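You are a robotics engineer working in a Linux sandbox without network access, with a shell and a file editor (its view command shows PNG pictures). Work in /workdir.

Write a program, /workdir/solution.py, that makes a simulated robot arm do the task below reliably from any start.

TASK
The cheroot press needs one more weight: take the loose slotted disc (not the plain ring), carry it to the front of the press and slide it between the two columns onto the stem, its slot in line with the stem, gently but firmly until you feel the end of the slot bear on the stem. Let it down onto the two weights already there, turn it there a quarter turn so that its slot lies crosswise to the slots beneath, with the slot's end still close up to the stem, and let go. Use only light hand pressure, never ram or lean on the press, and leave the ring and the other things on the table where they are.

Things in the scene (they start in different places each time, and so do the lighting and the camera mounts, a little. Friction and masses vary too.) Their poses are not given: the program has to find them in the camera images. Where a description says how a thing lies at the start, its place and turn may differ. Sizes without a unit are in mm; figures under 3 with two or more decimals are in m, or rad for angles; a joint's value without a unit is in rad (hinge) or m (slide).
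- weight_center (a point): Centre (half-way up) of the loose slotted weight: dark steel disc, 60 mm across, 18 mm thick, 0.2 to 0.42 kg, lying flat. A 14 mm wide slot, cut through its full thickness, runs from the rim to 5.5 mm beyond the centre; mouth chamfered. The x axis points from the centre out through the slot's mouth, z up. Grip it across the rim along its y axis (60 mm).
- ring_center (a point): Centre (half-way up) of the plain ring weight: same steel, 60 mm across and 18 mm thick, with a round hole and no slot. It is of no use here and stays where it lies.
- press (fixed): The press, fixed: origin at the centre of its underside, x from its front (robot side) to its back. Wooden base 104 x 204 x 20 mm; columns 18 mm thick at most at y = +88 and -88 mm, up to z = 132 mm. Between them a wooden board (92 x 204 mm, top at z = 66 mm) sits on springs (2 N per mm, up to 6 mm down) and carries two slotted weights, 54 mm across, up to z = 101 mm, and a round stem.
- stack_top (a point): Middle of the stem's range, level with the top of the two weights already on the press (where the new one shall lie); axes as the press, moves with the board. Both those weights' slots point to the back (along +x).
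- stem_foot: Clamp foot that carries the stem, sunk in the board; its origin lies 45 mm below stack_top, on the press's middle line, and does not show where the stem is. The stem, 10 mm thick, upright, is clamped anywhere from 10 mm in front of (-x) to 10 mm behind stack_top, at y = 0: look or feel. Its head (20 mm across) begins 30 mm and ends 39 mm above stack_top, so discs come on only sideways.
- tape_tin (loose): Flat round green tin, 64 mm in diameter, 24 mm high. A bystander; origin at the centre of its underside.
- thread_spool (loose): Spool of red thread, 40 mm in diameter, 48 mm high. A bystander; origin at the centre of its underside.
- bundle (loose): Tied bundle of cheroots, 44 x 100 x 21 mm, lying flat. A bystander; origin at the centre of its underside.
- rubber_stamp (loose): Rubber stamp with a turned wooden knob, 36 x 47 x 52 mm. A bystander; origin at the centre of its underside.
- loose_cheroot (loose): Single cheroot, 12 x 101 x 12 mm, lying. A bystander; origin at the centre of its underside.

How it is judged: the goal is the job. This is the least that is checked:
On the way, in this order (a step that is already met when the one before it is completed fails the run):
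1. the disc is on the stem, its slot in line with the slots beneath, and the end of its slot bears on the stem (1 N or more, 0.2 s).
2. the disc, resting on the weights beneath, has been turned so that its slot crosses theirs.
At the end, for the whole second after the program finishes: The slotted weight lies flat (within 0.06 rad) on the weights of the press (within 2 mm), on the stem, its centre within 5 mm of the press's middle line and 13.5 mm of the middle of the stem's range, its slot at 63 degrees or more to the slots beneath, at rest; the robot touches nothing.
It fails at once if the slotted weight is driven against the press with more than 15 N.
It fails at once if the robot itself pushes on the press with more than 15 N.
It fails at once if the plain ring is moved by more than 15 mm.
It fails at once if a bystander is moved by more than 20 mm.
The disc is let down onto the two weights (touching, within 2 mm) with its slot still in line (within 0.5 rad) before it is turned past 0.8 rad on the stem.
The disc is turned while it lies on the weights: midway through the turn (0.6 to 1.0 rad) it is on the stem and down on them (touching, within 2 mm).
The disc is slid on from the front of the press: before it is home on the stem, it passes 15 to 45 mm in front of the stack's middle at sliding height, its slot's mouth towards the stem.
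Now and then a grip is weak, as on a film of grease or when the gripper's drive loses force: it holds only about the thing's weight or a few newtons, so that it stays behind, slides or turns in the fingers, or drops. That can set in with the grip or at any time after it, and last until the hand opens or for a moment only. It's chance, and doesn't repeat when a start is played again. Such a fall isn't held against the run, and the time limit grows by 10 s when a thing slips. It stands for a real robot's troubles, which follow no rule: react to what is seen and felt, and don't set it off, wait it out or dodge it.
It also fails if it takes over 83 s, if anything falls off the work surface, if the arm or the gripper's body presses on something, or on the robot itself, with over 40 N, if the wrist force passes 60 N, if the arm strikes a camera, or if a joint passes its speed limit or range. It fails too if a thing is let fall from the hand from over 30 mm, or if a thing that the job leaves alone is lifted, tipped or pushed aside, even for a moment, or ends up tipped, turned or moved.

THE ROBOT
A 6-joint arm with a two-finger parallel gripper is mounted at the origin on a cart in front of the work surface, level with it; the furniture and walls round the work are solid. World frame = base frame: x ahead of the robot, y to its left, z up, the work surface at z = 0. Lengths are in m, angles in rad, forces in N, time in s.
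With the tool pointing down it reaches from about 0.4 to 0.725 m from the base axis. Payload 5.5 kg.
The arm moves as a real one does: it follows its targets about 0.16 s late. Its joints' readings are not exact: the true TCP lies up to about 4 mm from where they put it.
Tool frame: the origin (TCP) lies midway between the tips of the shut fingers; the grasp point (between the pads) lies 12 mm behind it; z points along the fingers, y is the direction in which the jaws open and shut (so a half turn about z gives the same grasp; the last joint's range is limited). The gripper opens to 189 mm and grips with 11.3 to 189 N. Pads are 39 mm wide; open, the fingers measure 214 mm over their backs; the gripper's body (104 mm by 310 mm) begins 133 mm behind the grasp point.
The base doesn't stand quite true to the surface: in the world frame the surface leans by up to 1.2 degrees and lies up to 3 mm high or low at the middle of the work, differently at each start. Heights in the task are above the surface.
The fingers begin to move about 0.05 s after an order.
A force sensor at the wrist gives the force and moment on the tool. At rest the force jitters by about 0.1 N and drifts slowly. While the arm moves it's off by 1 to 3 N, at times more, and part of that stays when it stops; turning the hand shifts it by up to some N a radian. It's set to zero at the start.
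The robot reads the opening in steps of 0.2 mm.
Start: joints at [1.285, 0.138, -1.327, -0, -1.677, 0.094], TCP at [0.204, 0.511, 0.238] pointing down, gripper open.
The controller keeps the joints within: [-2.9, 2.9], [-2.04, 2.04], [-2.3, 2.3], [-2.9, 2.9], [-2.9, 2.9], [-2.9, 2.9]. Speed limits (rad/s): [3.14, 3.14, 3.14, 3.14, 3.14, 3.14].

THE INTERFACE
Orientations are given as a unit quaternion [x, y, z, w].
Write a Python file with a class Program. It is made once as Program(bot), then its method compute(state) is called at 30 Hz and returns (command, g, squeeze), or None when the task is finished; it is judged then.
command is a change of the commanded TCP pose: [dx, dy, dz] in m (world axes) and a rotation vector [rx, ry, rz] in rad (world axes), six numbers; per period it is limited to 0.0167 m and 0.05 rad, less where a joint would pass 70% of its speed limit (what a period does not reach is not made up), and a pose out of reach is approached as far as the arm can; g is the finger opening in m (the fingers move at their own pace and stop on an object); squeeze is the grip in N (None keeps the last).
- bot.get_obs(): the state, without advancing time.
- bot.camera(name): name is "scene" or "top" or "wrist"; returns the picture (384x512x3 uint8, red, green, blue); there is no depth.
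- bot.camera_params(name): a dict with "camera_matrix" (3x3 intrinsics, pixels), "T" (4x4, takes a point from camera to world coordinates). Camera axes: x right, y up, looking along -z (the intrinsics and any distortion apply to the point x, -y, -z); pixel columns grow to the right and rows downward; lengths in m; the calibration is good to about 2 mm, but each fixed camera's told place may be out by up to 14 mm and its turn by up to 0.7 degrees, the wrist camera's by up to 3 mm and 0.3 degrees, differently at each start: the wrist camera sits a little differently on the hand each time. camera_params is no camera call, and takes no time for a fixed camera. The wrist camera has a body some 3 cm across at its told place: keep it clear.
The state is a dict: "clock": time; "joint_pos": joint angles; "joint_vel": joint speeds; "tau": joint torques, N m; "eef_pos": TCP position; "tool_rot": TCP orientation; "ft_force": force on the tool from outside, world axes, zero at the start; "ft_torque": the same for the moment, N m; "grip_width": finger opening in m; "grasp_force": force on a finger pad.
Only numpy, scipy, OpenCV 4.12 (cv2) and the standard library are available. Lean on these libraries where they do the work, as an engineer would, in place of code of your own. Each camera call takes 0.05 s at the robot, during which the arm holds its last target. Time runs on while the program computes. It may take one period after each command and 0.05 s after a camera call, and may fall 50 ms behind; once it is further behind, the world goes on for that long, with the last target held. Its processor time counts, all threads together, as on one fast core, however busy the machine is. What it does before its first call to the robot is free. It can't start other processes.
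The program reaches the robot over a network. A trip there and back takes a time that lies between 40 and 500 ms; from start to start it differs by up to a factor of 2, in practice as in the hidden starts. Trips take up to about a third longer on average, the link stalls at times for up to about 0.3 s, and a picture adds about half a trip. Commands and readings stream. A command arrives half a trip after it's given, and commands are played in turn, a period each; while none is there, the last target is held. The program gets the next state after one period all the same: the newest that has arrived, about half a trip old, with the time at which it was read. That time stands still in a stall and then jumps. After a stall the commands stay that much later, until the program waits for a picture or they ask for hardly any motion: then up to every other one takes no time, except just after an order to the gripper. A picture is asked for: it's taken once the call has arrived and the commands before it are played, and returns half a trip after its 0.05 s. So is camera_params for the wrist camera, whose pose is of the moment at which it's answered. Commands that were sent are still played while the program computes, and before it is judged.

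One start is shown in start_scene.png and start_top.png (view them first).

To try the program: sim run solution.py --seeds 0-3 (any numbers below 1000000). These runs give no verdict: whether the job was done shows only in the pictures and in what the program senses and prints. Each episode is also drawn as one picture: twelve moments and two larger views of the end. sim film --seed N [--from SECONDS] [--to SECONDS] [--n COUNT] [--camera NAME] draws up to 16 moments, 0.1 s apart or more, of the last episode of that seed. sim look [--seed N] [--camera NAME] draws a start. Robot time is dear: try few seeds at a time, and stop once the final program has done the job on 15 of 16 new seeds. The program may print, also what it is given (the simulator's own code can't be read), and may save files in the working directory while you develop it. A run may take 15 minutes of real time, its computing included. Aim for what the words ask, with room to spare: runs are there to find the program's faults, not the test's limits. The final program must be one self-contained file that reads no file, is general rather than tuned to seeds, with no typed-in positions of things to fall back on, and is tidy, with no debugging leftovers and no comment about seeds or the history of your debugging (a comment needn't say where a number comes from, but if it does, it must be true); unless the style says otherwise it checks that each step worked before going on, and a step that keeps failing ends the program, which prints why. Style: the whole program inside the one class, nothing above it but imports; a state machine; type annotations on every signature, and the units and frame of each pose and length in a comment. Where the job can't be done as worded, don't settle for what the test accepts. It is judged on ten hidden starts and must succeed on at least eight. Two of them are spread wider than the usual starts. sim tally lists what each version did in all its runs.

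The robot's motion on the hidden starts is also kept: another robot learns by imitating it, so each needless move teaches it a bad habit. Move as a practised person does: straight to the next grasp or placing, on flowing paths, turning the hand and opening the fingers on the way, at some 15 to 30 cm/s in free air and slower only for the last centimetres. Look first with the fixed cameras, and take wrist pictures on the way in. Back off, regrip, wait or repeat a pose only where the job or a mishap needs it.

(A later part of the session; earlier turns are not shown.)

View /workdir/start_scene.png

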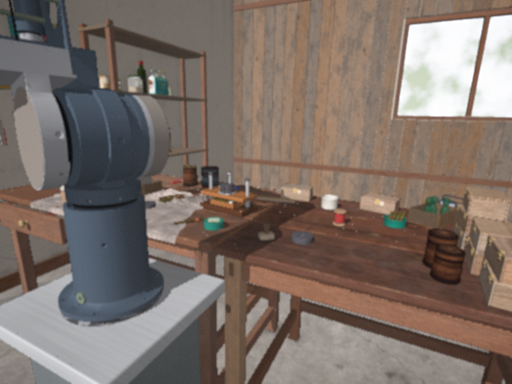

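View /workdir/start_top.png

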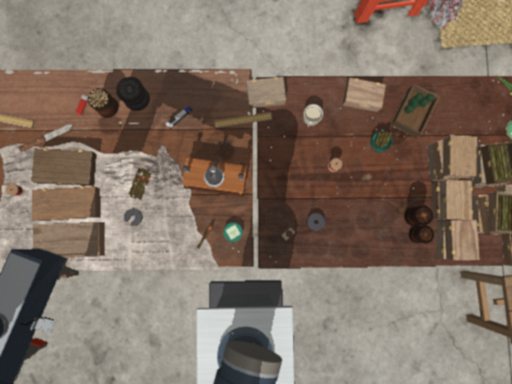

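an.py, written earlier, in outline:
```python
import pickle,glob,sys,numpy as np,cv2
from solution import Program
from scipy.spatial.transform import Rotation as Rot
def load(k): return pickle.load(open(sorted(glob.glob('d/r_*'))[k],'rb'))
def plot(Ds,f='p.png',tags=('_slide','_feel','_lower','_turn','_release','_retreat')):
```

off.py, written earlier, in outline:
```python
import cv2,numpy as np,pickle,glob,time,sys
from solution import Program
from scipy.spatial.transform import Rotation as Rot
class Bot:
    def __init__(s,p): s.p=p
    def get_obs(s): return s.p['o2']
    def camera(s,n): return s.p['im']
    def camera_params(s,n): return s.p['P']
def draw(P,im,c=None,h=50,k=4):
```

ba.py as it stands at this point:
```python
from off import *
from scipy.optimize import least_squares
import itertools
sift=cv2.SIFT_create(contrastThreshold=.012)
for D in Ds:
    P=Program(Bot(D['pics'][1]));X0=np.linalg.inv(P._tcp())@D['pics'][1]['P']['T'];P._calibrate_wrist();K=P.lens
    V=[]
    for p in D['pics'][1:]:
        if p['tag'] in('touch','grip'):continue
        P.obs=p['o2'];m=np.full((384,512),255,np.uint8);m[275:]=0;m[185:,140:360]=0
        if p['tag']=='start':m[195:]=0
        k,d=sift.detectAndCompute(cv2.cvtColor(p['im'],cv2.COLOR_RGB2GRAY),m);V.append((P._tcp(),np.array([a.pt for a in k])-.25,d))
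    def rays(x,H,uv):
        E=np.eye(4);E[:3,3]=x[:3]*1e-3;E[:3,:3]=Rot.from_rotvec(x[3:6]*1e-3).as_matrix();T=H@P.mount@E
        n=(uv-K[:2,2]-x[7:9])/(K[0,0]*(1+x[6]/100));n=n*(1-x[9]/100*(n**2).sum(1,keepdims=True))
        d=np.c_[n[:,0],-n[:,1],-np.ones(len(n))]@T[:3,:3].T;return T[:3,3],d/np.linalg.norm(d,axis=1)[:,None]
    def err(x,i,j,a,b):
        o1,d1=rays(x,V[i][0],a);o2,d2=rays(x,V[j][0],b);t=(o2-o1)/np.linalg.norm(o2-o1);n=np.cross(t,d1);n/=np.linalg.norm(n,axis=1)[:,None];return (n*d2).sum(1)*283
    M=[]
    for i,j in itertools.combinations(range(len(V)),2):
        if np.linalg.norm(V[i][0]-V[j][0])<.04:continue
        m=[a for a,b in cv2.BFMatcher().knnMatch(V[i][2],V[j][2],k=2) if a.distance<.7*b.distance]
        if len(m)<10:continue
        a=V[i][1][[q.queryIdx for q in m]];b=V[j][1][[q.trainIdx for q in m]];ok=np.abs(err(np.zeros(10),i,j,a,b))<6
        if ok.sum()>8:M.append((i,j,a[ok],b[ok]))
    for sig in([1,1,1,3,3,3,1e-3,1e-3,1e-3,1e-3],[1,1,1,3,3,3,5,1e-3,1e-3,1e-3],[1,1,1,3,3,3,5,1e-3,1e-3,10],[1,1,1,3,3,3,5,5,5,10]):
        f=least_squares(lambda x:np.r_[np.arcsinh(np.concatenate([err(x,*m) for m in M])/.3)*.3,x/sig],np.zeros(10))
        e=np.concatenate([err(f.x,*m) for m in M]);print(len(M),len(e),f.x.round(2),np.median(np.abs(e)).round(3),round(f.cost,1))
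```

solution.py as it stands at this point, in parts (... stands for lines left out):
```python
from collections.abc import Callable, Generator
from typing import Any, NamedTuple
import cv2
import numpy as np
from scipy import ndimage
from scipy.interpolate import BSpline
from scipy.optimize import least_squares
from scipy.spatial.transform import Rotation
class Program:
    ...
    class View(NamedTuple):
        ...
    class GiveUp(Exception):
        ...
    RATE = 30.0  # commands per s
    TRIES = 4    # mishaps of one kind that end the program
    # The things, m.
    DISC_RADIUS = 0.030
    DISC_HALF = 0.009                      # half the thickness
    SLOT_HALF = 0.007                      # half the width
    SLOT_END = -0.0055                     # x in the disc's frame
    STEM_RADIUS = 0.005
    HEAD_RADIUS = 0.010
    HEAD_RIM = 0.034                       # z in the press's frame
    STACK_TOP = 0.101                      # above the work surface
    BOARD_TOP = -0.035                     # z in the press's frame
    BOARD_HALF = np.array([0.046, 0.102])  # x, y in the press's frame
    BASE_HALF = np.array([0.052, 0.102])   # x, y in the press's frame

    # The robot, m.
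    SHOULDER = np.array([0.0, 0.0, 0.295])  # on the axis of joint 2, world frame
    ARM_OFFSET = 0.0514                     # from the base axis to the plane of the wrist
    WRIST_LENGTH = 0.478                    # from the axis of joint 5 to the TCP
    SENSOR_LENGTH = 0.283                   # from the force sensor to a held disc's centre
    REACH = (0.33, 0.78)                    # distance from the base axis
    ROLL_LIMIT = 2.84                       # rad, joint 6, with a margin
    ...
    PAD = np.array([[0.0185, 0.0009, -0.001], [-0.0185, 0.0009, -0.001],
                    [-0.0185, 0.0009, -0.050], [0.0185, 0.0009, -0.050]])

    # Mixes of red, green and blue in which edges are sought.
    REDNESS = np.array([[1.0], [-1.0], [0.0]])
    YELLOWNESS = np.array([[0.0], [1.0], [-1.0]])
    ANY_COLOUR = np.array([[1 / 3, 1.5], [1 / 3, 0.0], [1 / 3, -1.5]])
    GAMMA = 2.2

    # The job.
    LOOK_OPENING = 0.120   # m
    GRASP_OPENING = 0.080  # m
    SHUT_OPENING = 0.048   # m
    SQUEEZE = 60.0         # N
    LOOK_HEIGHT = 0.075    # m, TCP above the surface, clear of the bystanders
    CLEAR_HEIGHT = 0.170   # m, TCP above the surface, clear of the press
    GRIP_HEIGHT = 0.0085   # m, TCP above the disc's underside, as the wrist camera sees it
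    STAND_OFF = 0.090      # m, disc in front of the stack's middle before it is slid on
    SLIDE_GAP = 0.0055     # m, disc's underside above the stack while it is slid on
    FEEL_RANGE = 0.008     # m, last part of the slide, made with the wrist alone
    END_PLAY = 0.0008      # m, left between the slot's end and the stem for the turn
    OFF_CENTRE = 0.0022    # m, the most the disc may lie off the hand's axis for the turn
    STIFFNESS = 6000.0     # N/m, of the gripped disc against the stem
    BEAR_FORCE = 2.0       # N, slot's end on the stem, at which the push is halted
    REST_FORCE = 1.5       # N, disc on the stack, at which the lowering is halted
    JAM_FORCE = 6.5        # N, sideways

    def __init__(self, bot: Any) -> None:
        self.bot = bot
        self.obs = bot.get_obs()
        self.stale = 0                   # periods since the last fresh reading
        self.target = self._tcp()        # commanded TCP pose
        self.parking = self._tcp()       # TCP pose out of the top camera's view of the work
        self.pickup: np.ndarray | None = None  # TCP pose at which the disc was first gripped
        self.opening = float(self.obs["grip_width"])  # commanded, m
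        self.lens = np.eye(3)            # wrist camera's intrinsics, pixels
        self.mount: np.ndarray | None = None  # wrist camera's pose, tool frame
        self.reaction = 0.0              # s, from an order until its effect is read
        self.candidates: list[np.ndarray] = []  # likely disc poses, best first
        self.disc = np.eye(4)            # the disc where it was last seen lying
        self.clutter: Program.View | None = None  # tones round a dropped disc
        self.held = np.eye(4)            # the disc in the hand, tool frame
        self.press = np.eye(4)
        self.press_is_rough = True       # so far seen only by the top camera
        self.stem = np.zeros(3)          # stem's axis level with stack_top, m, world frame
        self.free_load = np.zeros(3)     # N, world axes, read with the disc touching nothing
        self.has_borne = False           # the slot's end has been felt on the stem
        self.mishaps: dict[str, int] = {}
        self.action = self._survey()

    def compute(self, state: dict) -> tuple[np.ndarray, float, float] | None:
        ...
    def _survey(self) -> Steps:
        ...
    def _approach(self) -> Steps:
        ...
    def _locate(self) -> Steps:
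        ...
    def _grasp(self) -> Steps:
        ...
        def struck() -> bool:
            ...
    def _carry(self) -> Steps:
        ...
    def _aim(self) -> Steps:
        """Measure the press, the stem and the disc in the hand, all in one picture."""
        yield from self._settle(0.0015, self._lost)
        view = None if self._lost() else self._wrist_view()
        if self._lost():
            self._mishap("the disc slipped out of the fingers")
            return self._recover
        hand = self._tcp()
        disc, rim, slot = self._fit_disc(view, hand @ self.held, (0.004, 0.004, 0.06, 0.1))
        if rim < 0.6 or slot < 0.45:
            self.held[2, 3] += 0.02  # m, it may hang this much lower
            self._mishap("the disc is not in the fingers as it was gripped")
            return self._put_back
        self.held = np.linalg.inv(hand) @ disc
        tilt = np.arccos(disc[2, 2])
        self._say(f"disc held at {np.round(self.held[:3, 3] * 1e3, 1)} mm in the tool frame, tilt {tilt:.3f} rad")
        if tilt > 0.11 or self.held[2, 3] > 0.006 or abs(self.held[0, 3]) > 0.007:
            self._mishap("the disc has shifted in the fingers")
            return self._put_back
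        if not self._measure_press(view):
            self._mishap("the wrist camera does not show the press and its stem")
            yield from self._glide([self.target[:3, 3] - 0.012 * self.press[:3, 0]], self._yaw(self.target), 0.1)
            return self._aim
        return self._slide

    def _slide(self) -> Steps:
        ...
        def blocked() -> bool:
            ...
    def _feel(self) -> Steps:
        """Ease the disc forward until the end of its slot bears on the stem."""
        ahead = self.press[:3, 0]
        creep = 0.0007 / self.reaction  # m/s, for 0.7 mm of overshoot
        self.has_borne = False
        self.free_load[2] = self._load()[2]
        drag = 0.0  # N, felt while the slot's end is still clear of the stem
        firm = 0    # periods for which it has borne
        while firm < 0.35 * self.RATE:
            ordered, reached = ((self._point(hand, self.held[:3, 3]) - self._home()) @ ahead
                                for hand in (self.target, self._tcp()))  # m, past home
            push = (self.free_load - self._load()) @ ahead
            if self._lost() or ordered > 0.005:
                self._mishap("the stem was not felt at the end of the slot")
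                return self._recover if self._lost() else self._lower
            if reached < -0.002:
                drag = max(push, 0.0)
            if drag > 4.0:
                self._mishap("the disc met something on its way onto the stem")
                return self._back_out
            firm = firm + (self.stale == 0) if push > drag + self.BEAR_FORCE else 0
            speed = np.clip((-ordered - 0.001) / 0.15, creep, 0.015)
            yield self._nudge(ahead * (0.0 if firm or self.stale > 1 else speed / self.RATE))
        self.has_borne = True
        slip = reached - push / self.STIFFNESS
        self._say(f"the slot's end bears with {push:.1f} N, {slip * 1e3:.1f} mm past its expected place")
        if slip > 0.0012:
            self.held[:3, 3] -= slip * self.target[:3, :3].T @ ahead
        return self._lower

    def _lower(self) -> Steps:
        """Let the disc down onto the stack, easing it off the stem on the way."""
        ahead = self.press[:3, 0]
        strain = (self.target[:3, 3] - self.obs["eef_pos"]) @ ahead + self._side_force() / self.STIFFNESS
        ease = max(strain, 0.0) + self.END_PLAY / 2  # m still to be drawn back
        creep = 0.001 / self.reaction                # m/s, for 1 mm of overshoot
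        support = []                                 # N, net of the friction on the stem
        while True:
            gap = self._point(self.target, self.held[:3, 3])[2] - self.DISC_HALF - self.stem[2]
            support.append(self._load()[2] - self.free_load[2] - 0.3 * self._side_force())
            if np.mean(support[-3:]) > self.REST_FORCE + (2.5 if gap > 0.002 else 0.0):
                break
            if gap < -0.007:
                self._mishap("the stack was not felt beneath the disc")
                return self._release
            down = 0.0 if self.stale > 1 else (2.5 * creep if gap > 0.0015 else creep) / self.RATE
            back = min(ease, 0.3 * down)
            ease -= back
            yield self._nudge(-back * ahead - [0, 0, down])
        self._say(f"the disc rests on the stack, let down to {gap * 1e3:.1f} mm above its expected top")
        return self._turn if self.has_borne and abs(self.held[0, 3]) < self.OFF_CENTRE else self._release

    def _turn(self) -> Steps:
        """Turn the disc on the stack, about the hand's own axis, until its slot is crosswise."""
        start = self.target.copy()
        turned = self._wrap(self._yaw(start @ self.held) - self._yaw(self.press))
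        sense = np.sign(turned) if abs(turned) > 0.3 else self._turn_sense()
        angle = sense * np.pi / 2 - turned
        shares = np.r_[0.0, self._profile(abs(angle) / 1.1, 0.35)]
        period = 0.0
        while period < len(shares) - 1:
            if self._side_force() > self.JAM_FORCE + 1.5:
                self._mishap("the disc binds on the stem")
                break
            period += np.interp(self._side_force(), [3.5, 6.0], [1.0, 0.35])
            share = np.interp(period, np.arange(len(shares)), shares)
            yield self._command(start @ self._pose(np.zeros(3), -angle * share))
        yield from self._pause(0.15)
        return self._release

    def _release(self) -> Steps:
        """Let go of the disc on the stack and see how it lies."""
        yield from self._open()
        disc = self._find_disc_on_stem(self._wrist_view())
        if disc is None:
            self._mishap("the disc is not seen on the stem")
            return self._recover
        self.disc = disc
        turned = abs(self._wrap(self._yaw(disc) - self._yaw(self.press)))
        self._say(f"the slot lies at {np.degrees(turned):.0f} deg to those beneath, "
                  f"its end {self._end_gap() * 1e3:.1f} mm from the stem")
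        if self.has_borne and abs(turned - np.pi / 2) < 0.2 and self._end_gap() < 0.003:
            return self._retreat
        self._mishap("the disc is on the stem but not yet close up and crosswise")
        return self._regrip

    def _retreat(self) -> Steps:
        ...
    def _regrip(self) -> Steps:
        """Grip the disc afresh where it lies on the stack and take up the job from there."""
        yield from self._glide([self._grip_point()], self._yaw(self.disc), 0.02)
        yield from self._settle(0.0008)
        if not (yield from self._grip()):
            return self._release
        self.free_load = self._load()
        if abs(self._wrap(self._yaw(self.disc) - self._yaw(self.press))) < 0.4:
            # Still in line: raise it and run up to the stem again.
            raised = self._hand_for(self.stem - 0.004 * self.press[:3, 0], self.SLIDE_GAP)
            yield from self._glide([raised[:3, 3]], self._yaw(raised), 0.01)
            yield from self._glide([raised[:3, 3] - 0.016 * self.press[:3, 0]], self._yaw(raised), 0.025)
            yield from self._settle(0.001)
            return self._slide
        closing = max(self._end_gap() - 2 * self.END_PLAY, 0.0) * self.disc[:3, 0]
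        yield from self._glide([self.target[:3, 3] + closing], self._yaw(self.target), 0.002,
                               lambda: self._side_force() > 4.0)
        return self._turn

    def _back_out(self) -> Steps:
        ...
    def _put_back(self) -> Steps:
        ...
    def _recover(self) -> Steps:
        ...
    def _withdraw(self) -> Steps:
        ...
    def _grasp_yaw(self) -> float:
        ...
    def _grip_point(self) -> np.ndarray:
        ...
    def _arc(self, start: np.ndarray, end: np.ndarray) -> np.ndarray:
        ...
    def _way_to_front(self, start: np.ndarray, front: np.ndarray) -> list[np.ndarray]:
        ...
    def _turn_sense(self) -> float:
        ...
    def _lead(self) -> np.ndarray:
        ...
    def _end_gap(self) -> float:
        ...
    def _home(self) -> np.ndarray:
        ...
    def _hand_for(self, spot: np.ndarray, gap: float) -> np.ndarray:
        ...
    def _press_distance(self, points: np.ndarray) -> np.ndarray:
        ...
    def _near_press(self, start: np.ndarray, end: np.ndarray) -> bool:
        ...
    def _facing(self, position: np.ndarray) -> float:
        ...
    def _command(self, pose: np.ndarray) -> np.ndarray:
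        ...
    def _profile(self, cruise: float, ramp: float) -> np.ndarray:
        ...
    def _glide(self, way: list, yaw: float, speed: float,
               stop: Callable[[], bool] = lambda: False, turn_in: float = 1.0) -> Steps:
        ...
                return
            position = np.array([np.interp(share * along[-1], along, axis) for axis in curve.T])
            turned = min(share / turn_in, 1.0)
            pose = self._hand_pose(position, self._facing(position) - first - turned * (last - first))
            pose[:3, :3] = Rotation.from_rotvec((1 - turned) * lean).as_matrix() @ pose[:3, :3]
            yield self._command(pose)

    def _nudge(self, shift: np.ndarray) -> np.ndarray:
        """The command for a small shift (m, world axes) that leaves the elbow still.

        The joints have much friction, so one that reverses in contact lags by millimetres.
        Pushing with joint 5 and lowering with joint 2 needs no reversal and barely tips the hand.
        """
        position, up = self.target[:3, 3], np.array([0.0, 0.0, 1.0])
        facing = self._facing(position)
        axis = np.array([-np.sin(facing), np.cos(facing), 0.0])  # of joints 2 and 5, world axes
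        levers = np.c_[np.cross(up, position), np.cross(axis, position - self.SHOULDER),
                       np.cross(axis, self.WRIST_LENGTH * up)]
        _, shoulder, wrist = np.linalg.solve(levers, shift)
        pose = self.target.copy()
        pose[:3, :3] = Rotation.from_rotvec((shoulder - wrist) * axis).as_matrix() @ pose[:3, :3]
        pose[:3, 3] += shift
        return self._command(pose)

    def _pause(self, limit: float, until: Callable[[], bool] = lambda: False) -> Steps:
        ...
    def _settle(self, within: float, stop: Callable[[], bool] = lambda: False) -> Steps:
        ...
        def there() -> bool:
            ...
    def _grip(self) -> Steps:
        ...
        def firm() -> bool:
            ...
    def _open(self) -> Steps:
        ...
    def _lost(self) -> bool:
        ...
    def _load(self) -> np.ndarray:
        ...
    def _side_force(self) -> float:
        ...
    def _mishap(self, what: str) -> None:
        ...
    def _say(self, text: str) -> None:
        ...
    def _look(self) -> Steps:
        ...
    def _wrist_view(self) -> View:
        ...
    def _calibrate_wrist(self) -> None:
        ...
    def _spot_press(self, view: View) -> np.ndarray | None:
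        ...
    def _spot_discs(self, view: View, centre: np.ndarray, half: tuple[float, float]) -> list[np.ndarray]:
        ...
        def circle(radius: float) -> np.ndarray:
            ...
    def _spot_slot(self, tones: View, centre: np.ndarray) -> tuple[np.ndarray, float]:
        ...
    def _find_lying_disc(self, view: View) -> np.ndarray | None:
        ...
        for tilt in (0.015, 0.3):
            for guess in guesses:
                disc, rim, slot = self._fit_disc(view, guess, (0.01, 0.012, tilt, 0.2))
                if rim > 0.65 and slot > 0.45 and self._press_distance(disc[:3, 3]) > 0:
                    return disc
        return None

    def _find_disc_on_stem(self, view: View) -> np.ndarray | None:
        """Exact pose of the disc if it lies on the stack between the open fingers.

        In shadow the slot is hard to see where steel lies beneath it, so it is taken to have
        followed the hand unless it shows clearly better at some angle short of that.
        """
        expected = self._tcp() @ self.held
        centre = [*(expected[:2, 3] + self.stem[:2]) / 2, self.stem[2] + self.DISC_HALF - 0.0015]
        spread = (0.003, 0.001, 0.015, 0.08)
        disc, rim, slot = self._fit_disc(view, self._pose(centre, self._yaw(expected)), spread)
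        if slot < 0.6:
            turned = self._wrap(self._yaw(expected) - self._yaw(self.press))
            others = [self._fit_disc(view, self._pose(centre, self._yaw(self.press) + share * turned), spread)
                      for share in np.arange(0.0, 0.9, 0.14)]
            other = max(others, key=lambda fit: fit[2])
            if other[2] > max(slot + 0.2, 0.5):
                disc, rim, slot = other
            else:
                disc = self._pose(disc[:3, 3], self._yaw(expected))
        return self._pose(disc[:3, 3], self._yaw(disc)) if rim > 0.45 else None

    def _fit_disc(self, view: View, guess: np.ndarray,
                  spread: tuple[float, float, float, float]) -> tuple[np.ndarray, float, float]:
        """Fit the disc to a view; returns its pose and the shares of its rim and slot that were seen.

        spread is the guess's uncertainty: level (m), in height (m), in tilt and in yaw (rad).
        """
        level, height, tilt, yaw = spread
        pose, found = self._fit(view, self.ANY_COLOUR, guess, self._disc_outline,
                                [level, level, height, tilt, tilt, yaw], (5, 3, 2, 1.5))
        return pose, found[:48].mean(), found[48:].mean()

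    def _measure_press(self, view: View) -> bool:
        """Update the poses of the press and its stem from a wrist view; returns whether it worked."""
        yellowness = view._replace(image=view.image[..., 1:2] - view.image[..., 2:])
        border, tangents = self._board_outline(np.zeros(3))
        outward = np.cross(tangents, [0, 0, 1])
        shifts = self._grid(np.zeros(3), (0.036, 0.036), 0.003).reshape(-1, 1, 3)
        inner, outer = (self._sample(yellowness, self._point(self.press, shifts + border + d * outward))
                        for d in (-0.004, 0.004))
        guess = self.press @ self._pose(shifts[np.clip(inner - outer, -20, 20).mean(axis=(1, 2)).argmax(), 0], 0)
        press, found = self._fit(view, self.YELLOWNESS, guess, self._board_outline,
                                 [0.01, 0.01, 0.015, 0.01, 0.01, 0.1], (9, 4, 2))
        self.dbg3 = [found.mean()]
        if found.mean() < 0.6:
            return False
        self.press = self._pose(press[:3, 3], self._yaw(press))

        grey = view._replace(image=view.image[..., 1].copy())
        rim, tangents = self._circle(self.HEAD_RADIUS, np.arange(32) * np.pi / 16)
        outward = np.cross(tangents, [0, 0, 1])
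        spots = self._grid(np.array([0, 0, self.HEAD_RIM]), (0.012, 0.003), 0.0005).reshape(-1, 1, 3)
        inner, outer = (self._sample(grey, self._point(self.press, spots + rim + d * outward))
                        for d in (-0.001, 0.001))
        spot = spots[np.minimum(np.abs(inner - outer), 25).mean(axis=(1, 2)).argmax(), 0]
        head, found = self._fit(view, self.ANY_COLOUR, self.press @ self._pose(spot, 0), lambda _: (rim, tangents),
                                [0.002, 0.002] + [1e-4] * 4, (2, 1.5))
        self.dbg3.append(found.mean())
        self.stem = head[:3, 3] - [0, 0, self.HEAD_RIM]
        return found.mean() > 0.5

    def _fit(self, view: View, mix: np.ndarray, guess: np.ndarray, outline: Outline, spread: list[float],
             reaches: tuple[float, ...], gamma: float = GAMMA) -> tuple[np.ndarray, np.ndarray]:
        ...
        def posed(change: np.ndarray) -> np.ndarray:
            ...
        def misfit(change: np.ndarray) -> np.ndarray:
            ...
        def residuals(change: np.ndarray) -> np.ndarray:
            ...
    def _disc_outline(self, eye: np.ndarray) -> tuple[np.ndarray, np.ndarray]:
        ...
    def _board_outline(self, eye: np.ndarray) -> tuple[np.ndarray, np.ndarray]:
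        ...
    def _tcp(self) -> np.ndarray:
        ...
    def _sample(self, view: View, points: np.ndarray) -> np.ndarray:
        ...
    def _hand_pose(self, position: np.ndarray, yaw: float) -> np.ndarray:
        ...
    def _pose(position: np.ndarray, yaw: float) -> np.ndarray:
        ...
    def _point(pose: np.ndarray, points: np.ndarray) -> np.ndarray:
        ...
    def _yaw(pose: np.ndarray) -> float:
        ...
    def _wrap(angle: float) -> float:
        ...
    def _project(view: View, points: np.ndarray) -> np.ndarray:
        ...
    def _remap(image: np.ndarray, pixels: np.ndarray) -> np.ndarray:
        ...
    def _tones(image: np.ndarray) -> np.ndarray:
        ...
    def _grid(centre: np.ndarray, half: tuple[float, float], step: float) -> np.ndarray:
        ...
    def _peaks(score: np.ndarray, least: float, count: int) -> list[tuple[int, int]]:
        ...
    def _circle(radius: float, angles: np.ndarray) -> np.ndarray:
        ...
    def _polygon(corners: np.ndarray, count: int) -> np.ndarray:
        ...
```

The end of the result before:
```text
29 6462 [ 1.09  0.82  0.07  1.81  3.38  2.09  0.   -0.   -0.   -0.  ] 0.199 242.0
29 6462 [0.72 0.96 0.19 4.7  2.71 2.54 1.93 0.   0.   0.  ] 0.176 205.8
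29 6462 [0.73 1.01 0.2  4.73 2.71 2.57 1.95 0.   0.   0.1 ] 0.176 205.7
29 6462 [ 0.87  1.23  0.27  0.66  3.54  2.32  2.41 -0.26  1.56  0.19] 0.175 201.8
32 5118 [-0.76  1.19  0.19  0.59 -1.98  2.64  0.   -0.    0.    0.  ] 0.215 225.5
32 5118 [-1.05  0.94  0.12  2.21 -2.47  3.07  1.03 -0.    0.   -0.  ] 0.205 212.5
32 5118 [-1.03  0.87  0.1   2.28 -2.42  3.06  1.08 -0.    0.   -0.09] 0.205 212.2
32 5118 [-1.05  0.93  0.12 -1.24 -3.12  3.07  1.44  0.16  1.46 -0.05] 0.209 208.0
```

```bash
cd /workdir; python3 - <<'E'
s=open('ba.py').read()
s=s[:s.index("    for sig in")]+'''
    def hit(x,H,uv,g):
        o,d=rays(x,H,uv);c=V[1][0][:3,3] if g==0 else V[6][0][:3,3];z,a,b=x[10+3*g:13+3*g]*1e-3;n=np.array([-a,-b,1]);return o+d*((z+n[:2]@c[:2]-n@o)/(d@n))[:,None]
    for groups in([(1,2,3,4),()],[(),(5,6,7,8)],[(1,2,3,4),(5,6,7,8,9)]):
      N=[(m,g) for m in M for g in(0,1) if m[0] in groups[g] and m[1] in groups[g]]
      def res(x): return np.concatenate([(hit(x,V[m[0]][0],m[2],g)-hit(x,V[m[1]][0],m[3],g))[:,:2].ravel()*850 for m,g in N])
      for sig in([.5,.5,.5,3,3,3,1e-3,1e-3,1e-3,1e-3],[.5,.5,.5,3,3,3,5,1e-3,1e-3,1e-3],[.5,.5,.5,3,3,3,5,5,5,10]):
        sig=np.r_[sig,[50]*6]
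        f=least_squares(lambda x:np.r_[(lambda e:np.sign(e)*np.sqrt(np.log1p((e/.3)**2))*.3)(res(x)),x/sig],np.zeros(16));print(f.x.round(1),np.median(np.abs(res(f.x))).round(3),round(f.cost,1))
      print()
'''
open('ba2.py','w').write(s)
E
python3 ba2.py
```

```text
[ -0.    0.   -0.   -0.6   1.5   7.1   0.    0.    0.    0.   14.9 -10.5  38.4   0.    0.    0. ] 0.326 347.2
[ 0.   0.  -0.   9.   0.4  8.5  4.5  0.   0.   0.   8.  31.2 32.4  0.   0.   0. ] 0.236 307.8
[ -0.    0.   -0.   -1.7  -0.9   6.8   4.1   0.4   3.1   5.2  10.  -26.   58.1   0.    0.    0. ] 0.243 290.6

[-0.   0.   0.   4.   0.9  4.4  0.   0.   0.  -0.  -0.   0.  -0.  -1.9  7.1 22.7] 0.171 137.3
[ 0.   0.   0.   3.7  1.6  4.2  0.3  0.   0.   0.  -0.  -0.  -0.  -2.7 10.  22.9] 0.17 136.4
[ 0.   0.   0.   2.  -0.   4.9  0.4  0.6  0.6  0.1 -0.   0.  -0.  -3.3  7.3 21.9] 0.17 135.7

[  0.4   0.5   0.1   1.    1.6   7.5   0.   -0.   -0.   -0.   15.1 -15.4  35.   -0.2 -10.   21.9] 0.272 543.7
[ 0.5  0.5  0.1  2.5  2.2  4.6  1.1  0.   0.   0.  13.2 -1.3 35.8 -2.9 -4.1 20.2] 0.258 522.8
[ 0.5  1.   0.3  1.7  3.1  4.5  1.6 -0.3  0.6  1.1 12.8 -9.5 41.4 -7.2 -5.7 23.9] 0.251 515.7

[ 0.   0.  -0.  -1.3 -3.7  1.6  0.  -0.   0.  -0.  -3.6 -6.7  8.7  0.   0.   0. ] 0.359 170.2
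[ 0.   0.  -0.  10.4 -4.7  1.7  5.2 -0.   0.  -0.  -5.5  8.4 -7.   0.   0.   0. ] 0.291 150.1
[ 0.   0.  -0.  -2.3 -3.4  1.6  9.1 -0.8  7.2  0.  -5.   9.4 -0.6  0.   0.   0. ] 0.275 132.2

[ -0.    0.    0.    3.5  -2.3   1.1   0.   -0.    0.   -0.    0.   -0.    0.    2.1 -18.7  17.8] 0.209 143.0
[ -0.    0.   -0.    3.2  -2.    1.    0.4  -0.    0.    0.    0.   -0.   -0.    1.4 -17.2  17.7] 0.208 142.0
[ -0.    0.   -0.    3.   -0.1   0.9   0.5  -0.7   0.1   0.3  -0.   -0.    0.    0.4 -17.7  20.1] 0.207 141.5

[ -0.5   0.4   0.1   1.8  -1.1   2.1   0.   -0.   -0.   -0.   -2.7  -4.9   6.9   1.6 -10.   15.7] 0.282 360.8
[-0.7  0.6  0.1  2.3 -1.3  1.1  0.9 -0.   0.   0.  -3.6 -3.3  2.7 -0.3 -6.9 16.4] 0.274 351.0
[-0.7  0.6  0.2  1.1 -0.6  1.   1.  -0.3  0.5  0.1 -3.7 -2.7  4.7 -1.  -7.7 17.7] 0.275 350.2
```

```bash
cd /workdir; cat > a4.py <<'E'
from an import *
from off import draw,sheet
np.set_printoptions(precision=2,suppress=True,linewidth=200)
class B:
    def get_obs(s): return load(-1)['log'][0][0]
P=Program(B());ims=[]
for k in range(-7,0):
    D=load(k);L=D['log']
    for p in D['pics']:
        v=P.View(p['im'].astype(np.float32),p['K'],p['T']);P.obs=p['obs']
        if p['tag']=='_release':
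            P.stem,P.press,P.held=p['stem'],p['press'],p['held'];d=P._find_disc_on_stem(v)
            rim,t=P._circle(.01,np.arange(32)*np.pi/16)
            hd,f=P._fit(v,P.ANY_COLOUR,P._pose([*P.stem[:2],d[2,3]+.025],0),lambda _:(rim,t),[.003,.003]+[1e-4]*4,(5,3,2))
            print(k,'head in disc',P._point(np.linalg.inv(d),hd[:3,3])*1e3,'disc in hand',P._point(np.linalg.inv(P._tcp()),d[:3,3])*1e3,p['held'][:3,3]*1e3)
D=load(-3)
for l in D['log']:
    o=l[0]
    if 14.4<o['clock']<16.8:print('%.2f'%o['clock'],l[2],np.round(np.degrees(P._wrap(Program._yaw(Rot.from_quat(o['tool_rot']).as_matrix()@l[7][:3,:3])-P._yaw(l[6])))),l[4]@l[6][:3,:3],o['ft_torque'][2].round(3),(o['eef_pos']-l[5])@l[6][:3,:3]*1e3,o['grip_width'],round(o['grasp_force']))
E
python3 a4.py
```

```text
-7 head in disc [-2.22  0.06 25.  ] disc in hand [-1.51  0.36 -1.44] [ 0.68  0.06 -3.96]
-6 head in disc [-0.6  -0.63 25.  ] disc in hand [-2.38 -0.05 -3.55] [ 1.12 -0.09 -4.42]
-5 head in disc [-1.84  0.16 25.  ] disc in hand [-1.42  0.04 -0.67] [ 0.61  0.09 -3.41]
-4 head in disc [-2.48 -1.08 25.  ] disc in hand [-0.65 -0.03  2.62] [0.01 0.01 0.8 ]
-3 head in disc [ 2.01 -2.01 25.  ] disc in hand [-4.86 -0.11  0.34] [ 0.34  0.08 -0.51]
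-3 head in disc [-0.7  -2.28 25.  ] disc in hand [-2.3  -0.07 -0.06] [-0.31  0.   -0.1 ]
-3 head in disc [-1.35 -2.31 25.  ] disc in hand [-1.5   0.17  0.24] [-0.19  0.   -0.49]
-2 head in disc [-1.72 -0.59 25.  ] disc in hand [-1.02  0.18  0.9 ] [ 0.25  0.02 -0.65]
-1 head in disc [-1.93 -0.99 25.  ] disc in hand [-0.45  0.03  1.42] [ 0.16 -0.07  0.11]
14.42 _lower -0.0 [-2.25  0.05  0.93] -0.017 [-1.26 -0.46  9.67] 0.058820000000000004 60
14.45 _lower -0.0 [-2.04  0.05  1.01] -0.013 [-1.28 -0.47  9.55] 0.058820000000000004 60
14.48 _lower -0.0 [-1.8   0.07  1.32] -0.018 [-1.3  -0.48  9.44] 0.058820000000000004 60
14.52 _lower -0.0 [-1.54  0.11  1.8 ] -0.018 [-1.32 -0.48  9.32] 0.058820000000000004 60
14.55 _lower -0.0 [-1.31  0.11  1.72] -0.017 [-1.35 -0.49  9.21] 0.058820000000000004 60
14.58 _lower -0.0 [-1.07  0.11  2.09] -0.017 [-1.37 -0.49  9.1 ] 0.058820000000000004 60
14.62 _turn -0.0 [-0.82  0.09  2.35] -0.014 [-1.39 -0.5   8.99] 0.058820000000000004 60
14.65 _turn -0.0 [-0.57  0.12  2.3 ] -0.017 [-1.42 -0.5   8.87] 0.058820000000000004 60
14.68 _turn -0.0 [-0.31  0.09  2.4 ] -0.018 [-1.45 -0.51  8.76] 0.058820000000000004 60
14.72 _turn -0.0 [-0.09  0.09  2.49] -0.022 [-1.47 -0.51  8.64] 0.058820000000000004 60
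14.75 _turn -0.0 [0.15 0.1  2.87] -0.013 [-1.5  -0.53  8.52] 0.058820000000000004 60
14.78 _turn -0.0 [0.37 0.08 2.88] -0.019 [-1.53 -0.53  8.41] 0.058820000000000004 60
14.82 _turn -0.0 [0.47 0.06 2.88] -0.014 [-1.56 -0.54  8.31] 0.058820000000000004 60
14.85 _turn -0.0 [0.48 0.06 3.35] -0.015 [-1.59 -0.54  8.22] 0.058820000000000004 60
14.88 _turn -0.0 [0.51 0.07 3.23] -0.017 [-1.61 -0.55  8.15] 0.058820000000000004 60
14.92 _turn 0.0 [0.1  0.59 3.25] -0.051 [-1.63 -0.54  8.11] 0.058820000000000004 60
14.95 _turn 0.0 [-0.38  0.65  3.32] -0.051 [-1.65 -0.55  8.07] 0.058820000000000004 60
14.98 _turn 1.0 [-0.49  0.67  3.34] -0.052 [-1.66 -0.55  8.05] 0.058820000000000004 60
15.02 _turn 1.0 [-0.52  0.66  3.14] -0.058 [-1.66 -0.55  8.03] 0.058820000000000004 60
15.05 _turn 2.0 [-0.51  0.66  3.1 ] -0.055 [-1.67 -0.55  8.02] 0.058820000000000004 60
15.08 _turn 3.0 [-0.52  0.66  3.19] -0.052 [-1.67 -0.55  8.01] 0.058820000000000004 60
15.12 _turn 5.0 [-0.52  0.67  3.2 ] -0.048 [-1.67 -0.55  8.01] 0.058820000000000004 60
15.15 _turn 6.0 [-0.52  0.65  2.82] -0.044 [-1.67 -0.55  8.01] 0.058820000000000004 60
15.18 _turn 8.0 [-0.55  0.65  2.77] -0.041 [-1.67 -0.55  8.01] 0.058820000000000004 60
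15.22 _turn 10.0 [-0.54  0.66  3.06] -0.039 [-1.67 -0.55  8.01] 0.058820000000000004 60
15.25 _turn 12.0 [-0.54  0.67  3.57] -0.037 [-1.67 -0.55  8.  ] 0.058820000000000004 60
15.28 _turn 14.0 [-0.54  0.64  3.75] -0.036 [-1.67 -0.55  8.01] 0.058820000000000004 60
15.32 _turn 16.0 [-0.55  0.62  3.19] -0.038 [-1.68 -0.55  8.  ] 0.058820000000000004 60
15.35 _turn 18.0 [-0.58  0.64  3.23] -0.038 [-1.67 -0.55  8.  ] 0.058820000000000004 60
15.38 _turn 20.0 [-0.59  0.65  3.61] -0.029 [-1.68 -0.55  8.  ] 0.058820000000000004 60
15.42 _turn 22.0 [-0.57  0.64  4.01] -0.037 [-1.68 -0.55  7.99] 0.058820000000000004 60
15.45 _turn 24.0 [-0.58  0.64  4.04] -0.031 [-1.68 -0.55  7.99] 0.058820000000000004 60
15.48 _turn 26.0 [-0.55  0.59  3.55] -0.033 [-1.68 -0.55  7.99] 0.058820000000000004 60
15.52 _turn 28.0 [-0.57  0.58  3.16] -0.023 [-1.68 -0.55  7.98] 0.058820000000000004 60
15.55 _turn 30.0 [-0.65  0.58  3.35] -0.025 [-1.68 -0.55  7.97] 0.058820000000000004 60
15.58 _turn 32.0 [-0.76  0.54  3.52] -0.023 [-1.69 -0.56  7.97] 0.058820000000000004 60
15.62 _turn 34.0 [-0.89  0.49  3.44] -0.028 [-1.69 -0.56  7.95] 0.058820000000000004 60
15.65 _turn 36.0 [-1.05  0.36  3.51] -0.027 [-1.7  -0.56  7.95] 0.058820000000000004 60
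15.68 _turn 38.0 [-1.26  0.25  3.8 ] -0.032 [-1.7  -0.56  7.94] 0.058820000000000004 60
15.72 _turn 40.0 [-1.46  0.1   3.71] -0.03 [-1.71 -0.56  7.92] 0.058820000000000004 60
15.75 _turn 42.0 [-1.66 -0.07  3.57] -0.028 [-1.71 -0.56  7.91] 0.058820000000000004 60
15.78 _turn 44.0 [-1.92 -0.3   3.74] -0.033 [-1.73 -0.57  7.9 ] 0.058820000000000004 60
15.82 _turn 47.0 [-2.16 -0.5   3.31] -0.035 [-1.73 -0.57  7.88] 0.058820000000000004 60
15.85 _turn 49.0 [-2.38 -0.79  3.97] -0.03 [-1.74 -0.58  7.87] 0.058820000000000004 60
15.88 _turn 51.0 [-2.63 -1.1   4.1 ] -0.026 [-1.75 -0.58  7.85] 0.058820000000000004 60
15.92 _turn 53.0 [-2.85 -1.41  3.38] -0.035 [-1.76 -0.59  7.84] 0.058820000000000004 60
15.95 _turn 55.0 [-3.07 -1.77  3.07] -0.042 [-1.77 -0.59  7.82] 0.058820000000000004 60
15.98 _turn 57.0 [-3.19 -2.23  3.46] -0.041 [-1.77 -0.6   7.8 ] 0.058820000000000004 60
16.02 _turn 59.0 [-3.14 -2.85  3.51] -0.039 [-1.77 -0.6   7.78] 0.058820000000000004 60
16.05 _turn 61.0 [-3.05 -3.44  3.33] -0.048 [-1.78 -0.61  7.77] 0.058820000000000004 60
16.08 _turn 63.0 [-2.87 -4.07  3.9 ] -0.05 [-1.78 -0.62  7.76] 0.058820000000000004 60
16.12 _turn 65.0 [-3.17 -5.13  3.06] -0.045 [-1.69 -0.61  7.82] 0.058820000000000004 60
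16.15 _turn 67.0 [-4.03 -6.09  4.01] -0.055 [-1.55 -0.6   7.94] 0.058820000000000004 60
16.18 _turn 69.0 [-4.25 -6.89  3.42] -0.054 [-1.48 -0.59  8.  ] 0.058820000000000004 60
16.22 _turn 71.0 [-4.16 -7.58  3.15] -0.051 [-1.45 -0.59  8.01] 0.058820000000000004 60
16.25 _turn 73.0 [-4.01 -8.24  3.38] -0.059 [-1.43 -0.59  8.01] 0.058820000000000004 60
16.28 _turn 75.0 [-3.81 -8.81  3.29] -0.052 [-1.42 -0.6   8.01] 0.058820000000000004 60
16.32 _release 77.0 [-3.61 -9.32  3.14] -0.052 [-1.4  -0.6   8.01] 0.058820000000000004 60
16.35 _release 78.0 [-3.46 -9.73  3.15] -0.049 [-1.39 -0.6   8.02] 0.058820000000000004 60
16.38 _release 79.0 [ -3.34 -10.09   3.16] -0.044 [-1.37 -0.6   8.02] 0.058820000000000004 60
16.42 _release 80.0 [ -3.26 -10.35   3.57] -0.053 [-1.36 -0.61  8.02] 0.058820000000000004 60
16.45 _release 80.0 [ -3.15 -10.51   3.48] -0.064 [-1.35 -0.61  8.03] 0.058820000000000004 60
16.48 _release 81.0 [ -3.06 -10.68   3.74] -0.062 [-1.34 -0.61  8.03] 0.058820000000000004 60
16.52 _release 81.0 [1.38 1.65 2.45] 0.029 [-1.27 -0.43  8.05] 0.06103 0
16.55 _release 81.0 [-0.2  -0.96  3.  ] 0.004 [-1.17 -0.47  8.17] 0.06715 0
16.58 _regrip 81.0 [ 0.01 -0.19  3.15] -0.002 [-1.07 -0.46  8.25] 0.07344 0
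```

```bash
cd /workdir; python3 - <<'E'
s=open('/workdir/solution.py').read()
def between(a,b,new):
    global s
    i=s.index(a);j=s.index(b,i);s=s[:i]+new+s[j:]
def rep(a,b):
    global s
    assert a in s,a
    s=s.replace(a,b)
rep("    GAMMA = 2.2\n","    GAMMA = 2.2\n    RANGE_SCALE = 0.987  # true range over that got from a thing's size in the picture; checked by touch\n")
rep("GRIP_HEIGHT = 0.0085   # m, TCP above the disc's underside, as the wrist camera sees it","GRIP_HEIGHT = 0.0055   # m, TCP above the gripped disc's underside")
rep("HEAD_RIM = 0.034  ","HEAD_RIM = 0.036  ")
rep("END_PLAY = 0.0008 ","END_PLAY = 0.0011 ")
rep("SLIDE_GAP = 0.0055 ","SLIDE_GAP = 0.0055 ")
rep("self.held[2, 3] > 0.006","self.held[2, 3] > 0.003")
rep('''        return pose, found[:48].mean(), found[48:].mean()
''','''        return self._ranged(view, pose), found[:48].mean(), found[48:].mean()

    def _ranged(self, view: View, pose: np.ndarray) -> np.ndarray:
        """A pose fitted by size, moved along its line of sight to the true range."""
        pose = pose.copy()
        pose[:3, 3] += (1 - self.RANGE_SCALE) * (view.pose[:3, 3] - pose[:3, 3])
        return pose
''')
between("    def _find_disc_on_stem","    def _fit_disc",'''    def _find_disc_on_stem(self, view: View) -> np.ndarray | None:
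        """Exact pose of the disc if it lies on the stack between the open fingers.

        In shadow the slot is hard to see where steel lies beneath it, so it is taken to have
        followed the hand unless its walls show far better at some angle short of that.
        """
        expected = self._tcp() @ self.held
        centre = [*(expected[:2, 3] + self.stem[:2]) / 2, self.stem[2] + self.DISC_HALF - 0.0015]
        disc, rim, _ = self._fit_disc(view, self._pose(centre, self._yaw(expected)), (0.003, 0.002, 0.015, 0.01))
        if rim < 0.45:
            return None
        turned = self._wrap(self._yaw(expected) - self._yaw(self.press))
        yaws = self._yaw(expected) - np.sign(turned) * np.arange(0.0, abs(turned) + 0.1, 0.04)
        walls = np.array([self._wall_contrast(view, self._pose(disc[:3, 3], yaw)) for yaw in yaws])
        self.dbg6 = walls
        best = walls.argmax() if walls.max() > 1.5 * walls[:4].max() + 1.0 else 0
        return self._pose(disc[:3, 3], yaws[best])

    def _wall_contrast(self, view: View, disc: np.ndarray) -> float:
        """Grey levels by which the fainter of the slot's two top edges shows for a disc's pose."""
        strip = self._grid(np.array([0.017, 0.0, self.DISC_HALF]), (0.007, 0.0095), 0.0005)
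        across = np.median(self._sample(view, self._point(disc, strip)).mean(axis=2), axis=0)
        steps = np.abs(across[3:] - across[:-3])
        return min(steps[:7].max(), steps[-7:].max())

''')
between("        self.press = self._pose(press[:3, 3]","    def _fit(",'''        board = self._ranged(view, press @ self._pose([0, 0, self.BOARD_TOP], 0))[:3, 3]
        self.press = self._pose(board - [0, 0, self.BOARD_TOP], self._yaw(press))
        return self._measure_stem(view, self.press[:3, 3], (0.013, 0.003))

    def _measure_stem(self, view: View, near: np.ndarray, half: tuple[float, float]) -> bool:
        """Update the stem from its head, sought within half (m, press's x and y) of near (m, world)."""
        rim, tangents = self._circle(self.HEAD_RADIUS, np.arange(32) * np.pi / 16)
        outward = np.cross(tangents, [0, 0, 1])
        frame = self._pose(near + [0, 0, self.HEAD_RIM], self._yaw(self.press))
        spots = self._grid(np.zeros(3), half, 0.0005).reshape(-1, 1, 3)
        inner, outer = (self._sample(view, self._point(frame, spots + rim + d * outward)) for d in (-0.001, 0.001))
        spot = spots[np.minimum(np.abs(inner - outer), 25).mean(axis=(1, 2)).argmax(), 0]
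        head, found = self._fit(view, self.ANY_COLOUR, frame @ self._pose(spot, 0), lambda _: (rim, tangents),
                                [0.002, 0.002] + [1e-4] * 4, (2, 1.5))
        self.dbg3.append(found.mean())
        if found.mean() > 0.5:
            self.stem = head[:3, 3] - [0, 0, self.HEAD_RIM]
        return found.mean() > 0.5

''')
rep('''        disc = self._find_disc_on_stem(self._wrist_view())
''','''        view = self._wrist_view()
        disc = self._find_disc_on_stem(view)
''')
rep('''        self.disc = disc
        turned = abs(''','''        self.disc = disc
        self._measure_stem(view, np.array([*self.stem[:2], disc[2, 3] - self.DISC_HALF]), (0.004, 0.004))
        turned = abs(''')
between("        start = self.target.copy()\n        turned","    def _release",'''        turned = self._wrap(self._yaw(self.target @ self.held) - self._yaw(self.press))
        sense = np.sign(turned) if abs(turned) > 0.3 else self._turn_sense()
        angle = sense * np.pi / 2 - turned
        angles = angle * np.r_[0.0, self._profile(abs(angle) / 1.1, 0.35)]
        periods = np.arange(len(angles))
        period = 0.0
        give = 0.003  # m, that the hand may still yield to the stem
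        for _ in range(int(6 * self.RATE)):
            side = self._side_force()
            if period > periods[-1] + 0.15 * self.RATE and (side < 2.5 or give <= 0):
                break
            if side > self.JAM_FORCE + 2.0:
                self._mishap("the disc binds on the stem")
                break
            pace = np.interp(side, [2.0, 5.0], [1.0, 0.2])
            step = np.diff(np.interp([period, period + pace], periods, angles))[0]
            period += pace
            shift = np.clip(0.0007 * (side - 1.8) / self.RATE, 0.0, max(give, 0.0))
            give -= shift
            away = (self._load() - self.free_load) * [1, 1, 0] / max(side, 1.0)
            yield self._command(self._nudged(shift * away) @ self._pose(np.zeros(3), -step))
        return self._release

''')
rep("yield self._nudge(ahead * (0.0 if firm or self.stale > 1 else speed / self.RATE))","yield self._command(self._nudged(ahead * (0.0 if firm or self.stale > 1 else speed / self.RATE)))")
rep("yield self._nudge(-back * ahead - [0, 0, down])","yield self._command(self._nudged(-back * ahead - [0, 0, down]))")
rep('''    def _nudge(self, shift: np.ndarray) -> np.ndarray:
        """The command for a small shift (m, world axes) that leaves the elbow still.''','''    def _nudged(self, shift: np.ndarray) -> np.ndarray:
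        """The commanded TCP pose after a small shift (m, world axes) that leaves the elbow still.''')
rep('''        pose[:3, 3] += shift
        return self._command(pose)''','''        pose[:3, 3] += shift
        return pose''')
rep("self.END_PLAY / 2  # m still","0.0004  # m still")
rep("- 2 * self.END_PLAY, 0.0)","- self.END_PLAY, 0.0)")
rep("if slip > 0.0012:","if slip > 0.0015:")
rep("        self.mishaps:","        self.dbg3 = []\n        self.mishaps:")
open('/workdir/solution.py','w').write(s)
E
cat > a4.py <<'E'
from an import *
np.set_printoptions(precision=1,suppress=True,linewidth=250)
class B:
    def get_obs(s): return load(-1)['log'][0][0]
P=Program(B());ims=[]
for k in range(-int(sys.argv[1]),0):
    D=load(k);L=D['log']
    for p in D['pics']:
        v=P.View(p['im'].astype(np.float32),p['K'],p['T']);P.obs=p['obs']
        if p['tag']=='_aim':
            P.press=p['press'];P._measure_press(v);d=P._fit_disc(v,P._tcp()@p['held'],(.004,.004,.06,.1))[0];P.held=np.linalg.inv(P._tcp())@d;st=P.stem.copy()
        if p['tag']=='_release':
            P.stem=st.copy();P.disc=d=P._find_disc_on_stem(v);w=P.dbg6
            P._measure_stem(v,np.array([*P.stem[:2],d[2,3]-.009]),(.004,.004))
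            print(k,'stem in disc',P._point(np.linalg.inv(d),P.stem)*1e3,'moved',(P.stem-st)@P.press[:3,:3]*1e3,'disc in hand',P._point(np.linalg.inv(P._tcp()),d[:3,3])*1e3,P.held[:3,3]*1e3,'\n    ',w[::1].round(0).astype(int))
E
python3 a4.py 7
```

```text
-7 stem in disc [-1. -0. -9.] moved [ 1.2 -0.4 -0.2] disc in hand [ 0.6  0.4 -6.7] [ 0.9  0.1 -4.6] 
     [5 5 4 4 3 1 1 0 1 0 0 0 0 1 1 0 1 1 1 1 1 1 1 1 1 1 1 1 1 1 1 1 1 1 1 1 1 1 0 0 1 1]
-6 stem in disc [ 0.5 -0.6 -9. ] moved [ 1.5 -0.1 -1.7] disc in hand [-0.8 -0.  -7.3] [ 1.3 -0.1 -5.1] 
     [21 22 20 18 14 11  2  2  2  1  1  1  1  1  1  1  1  1  1  1  2  1  2  1  0  1  0  1  1  1  1  1  1  1  1  1  1  1  0  1  1  1]
-5 stem in disc [-0.6  0.2 -9. ] moved [ 1.2 -0.1 -0.9] disc in hand [ 0.5  0.  -5.2] [ 0.9  0.1 -4.3] 
     [2 2 2 3 1 0 1 1 1 1 0 1 1 1 1 0 1 1 1 1 1 1 1 1 0 1 1 1 0 1 1 0 0 1 1 1 1 1 1 0 1 1]
-4 stem in disc [-1.5 -1.  -9. ] moved [ 1.2 -0.9 -1.3] disc in hand [ 1.  -0.  -1.5] [ 1.2  0.  -2.4] 
     [8 8 9 8 3 2 2 1 1 1 1 1 1 1 1 1 0 1 1 1 1 1 1 1 0 1 1 1 0 0 1 1 1 1 1 1 1 1 1 1 1 1]
-3 stem in disc [ 3.1 -1.8 -9. ] moved [0.9 0.2 1.4] disc in hand [-2.2 -0.  -6. ] [ 1.6  0.1 -3.7] 
     [2 2 3 3 3 3 2 1 1 1 1 1 1 1 1 0 1 1 1 1 1 1 1 1 1 1 1 1 1 0 0 0 0 1 1 1 0 0 0]
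-3 stem in disc [ 0.  -2.1 -9. ] moved [ 0.9 -0.   0.8] disc in hand [ 0.3  0.  -6. ] [ 1.6  0.1 -3.7] 
     [1 1 1 3 4 3 3 2 1 0 1 1 1 1 1 1 1 1 0 1 1 1 1 1 1 1 1 1 1 1 1 1 1 1 1 1 1 1 1 1 1 1]
-3 stem in disc [-0.3 -2.2 -9. ] moved [ 0.9 -0.8 -0.9] disc in hand [ 0.4  0.2 -4.4] [ 1.6  0.1 -3.7] 
     [4 5 5 4 4 2 2 1 1 1 1 0 0 1 1 1 1 1 1 0 0 0 1 1 1 1 1 1 0 0 1 1 0 1 0 0 1 1 0 1 1 1]
-2 stem in disc [-0.5 -0.5 -9. ] moved [ 1.5  0.3 -0. ] disc in hand [ 1.1  0.2 -4.4] [ 1.5  0.  -3.8] 
     [1 2 2 1 1 1 1 0 0 0 1 1 1 0 1 0 1 1 1 1 1 1 1 1 1 1 1 1 0 1 0 1 1 1 1 1 1 1 1 1 1 1]
-1 stem in disc [-0.8 -0.8 -9. ] moved [0.5 0.1 0.1] disc in hand [ 1.4  0.1 -3.2] [ 1.4 -0.1 -3. ] 
     [5 5 5 5 1 1 1 1 1 0 1 1 1 1 1 1 1 1 1 1 1 1 1 1 1 1 1 1 1 1 1 1 1 1 1 1 1 1 1 1 0 1]
```

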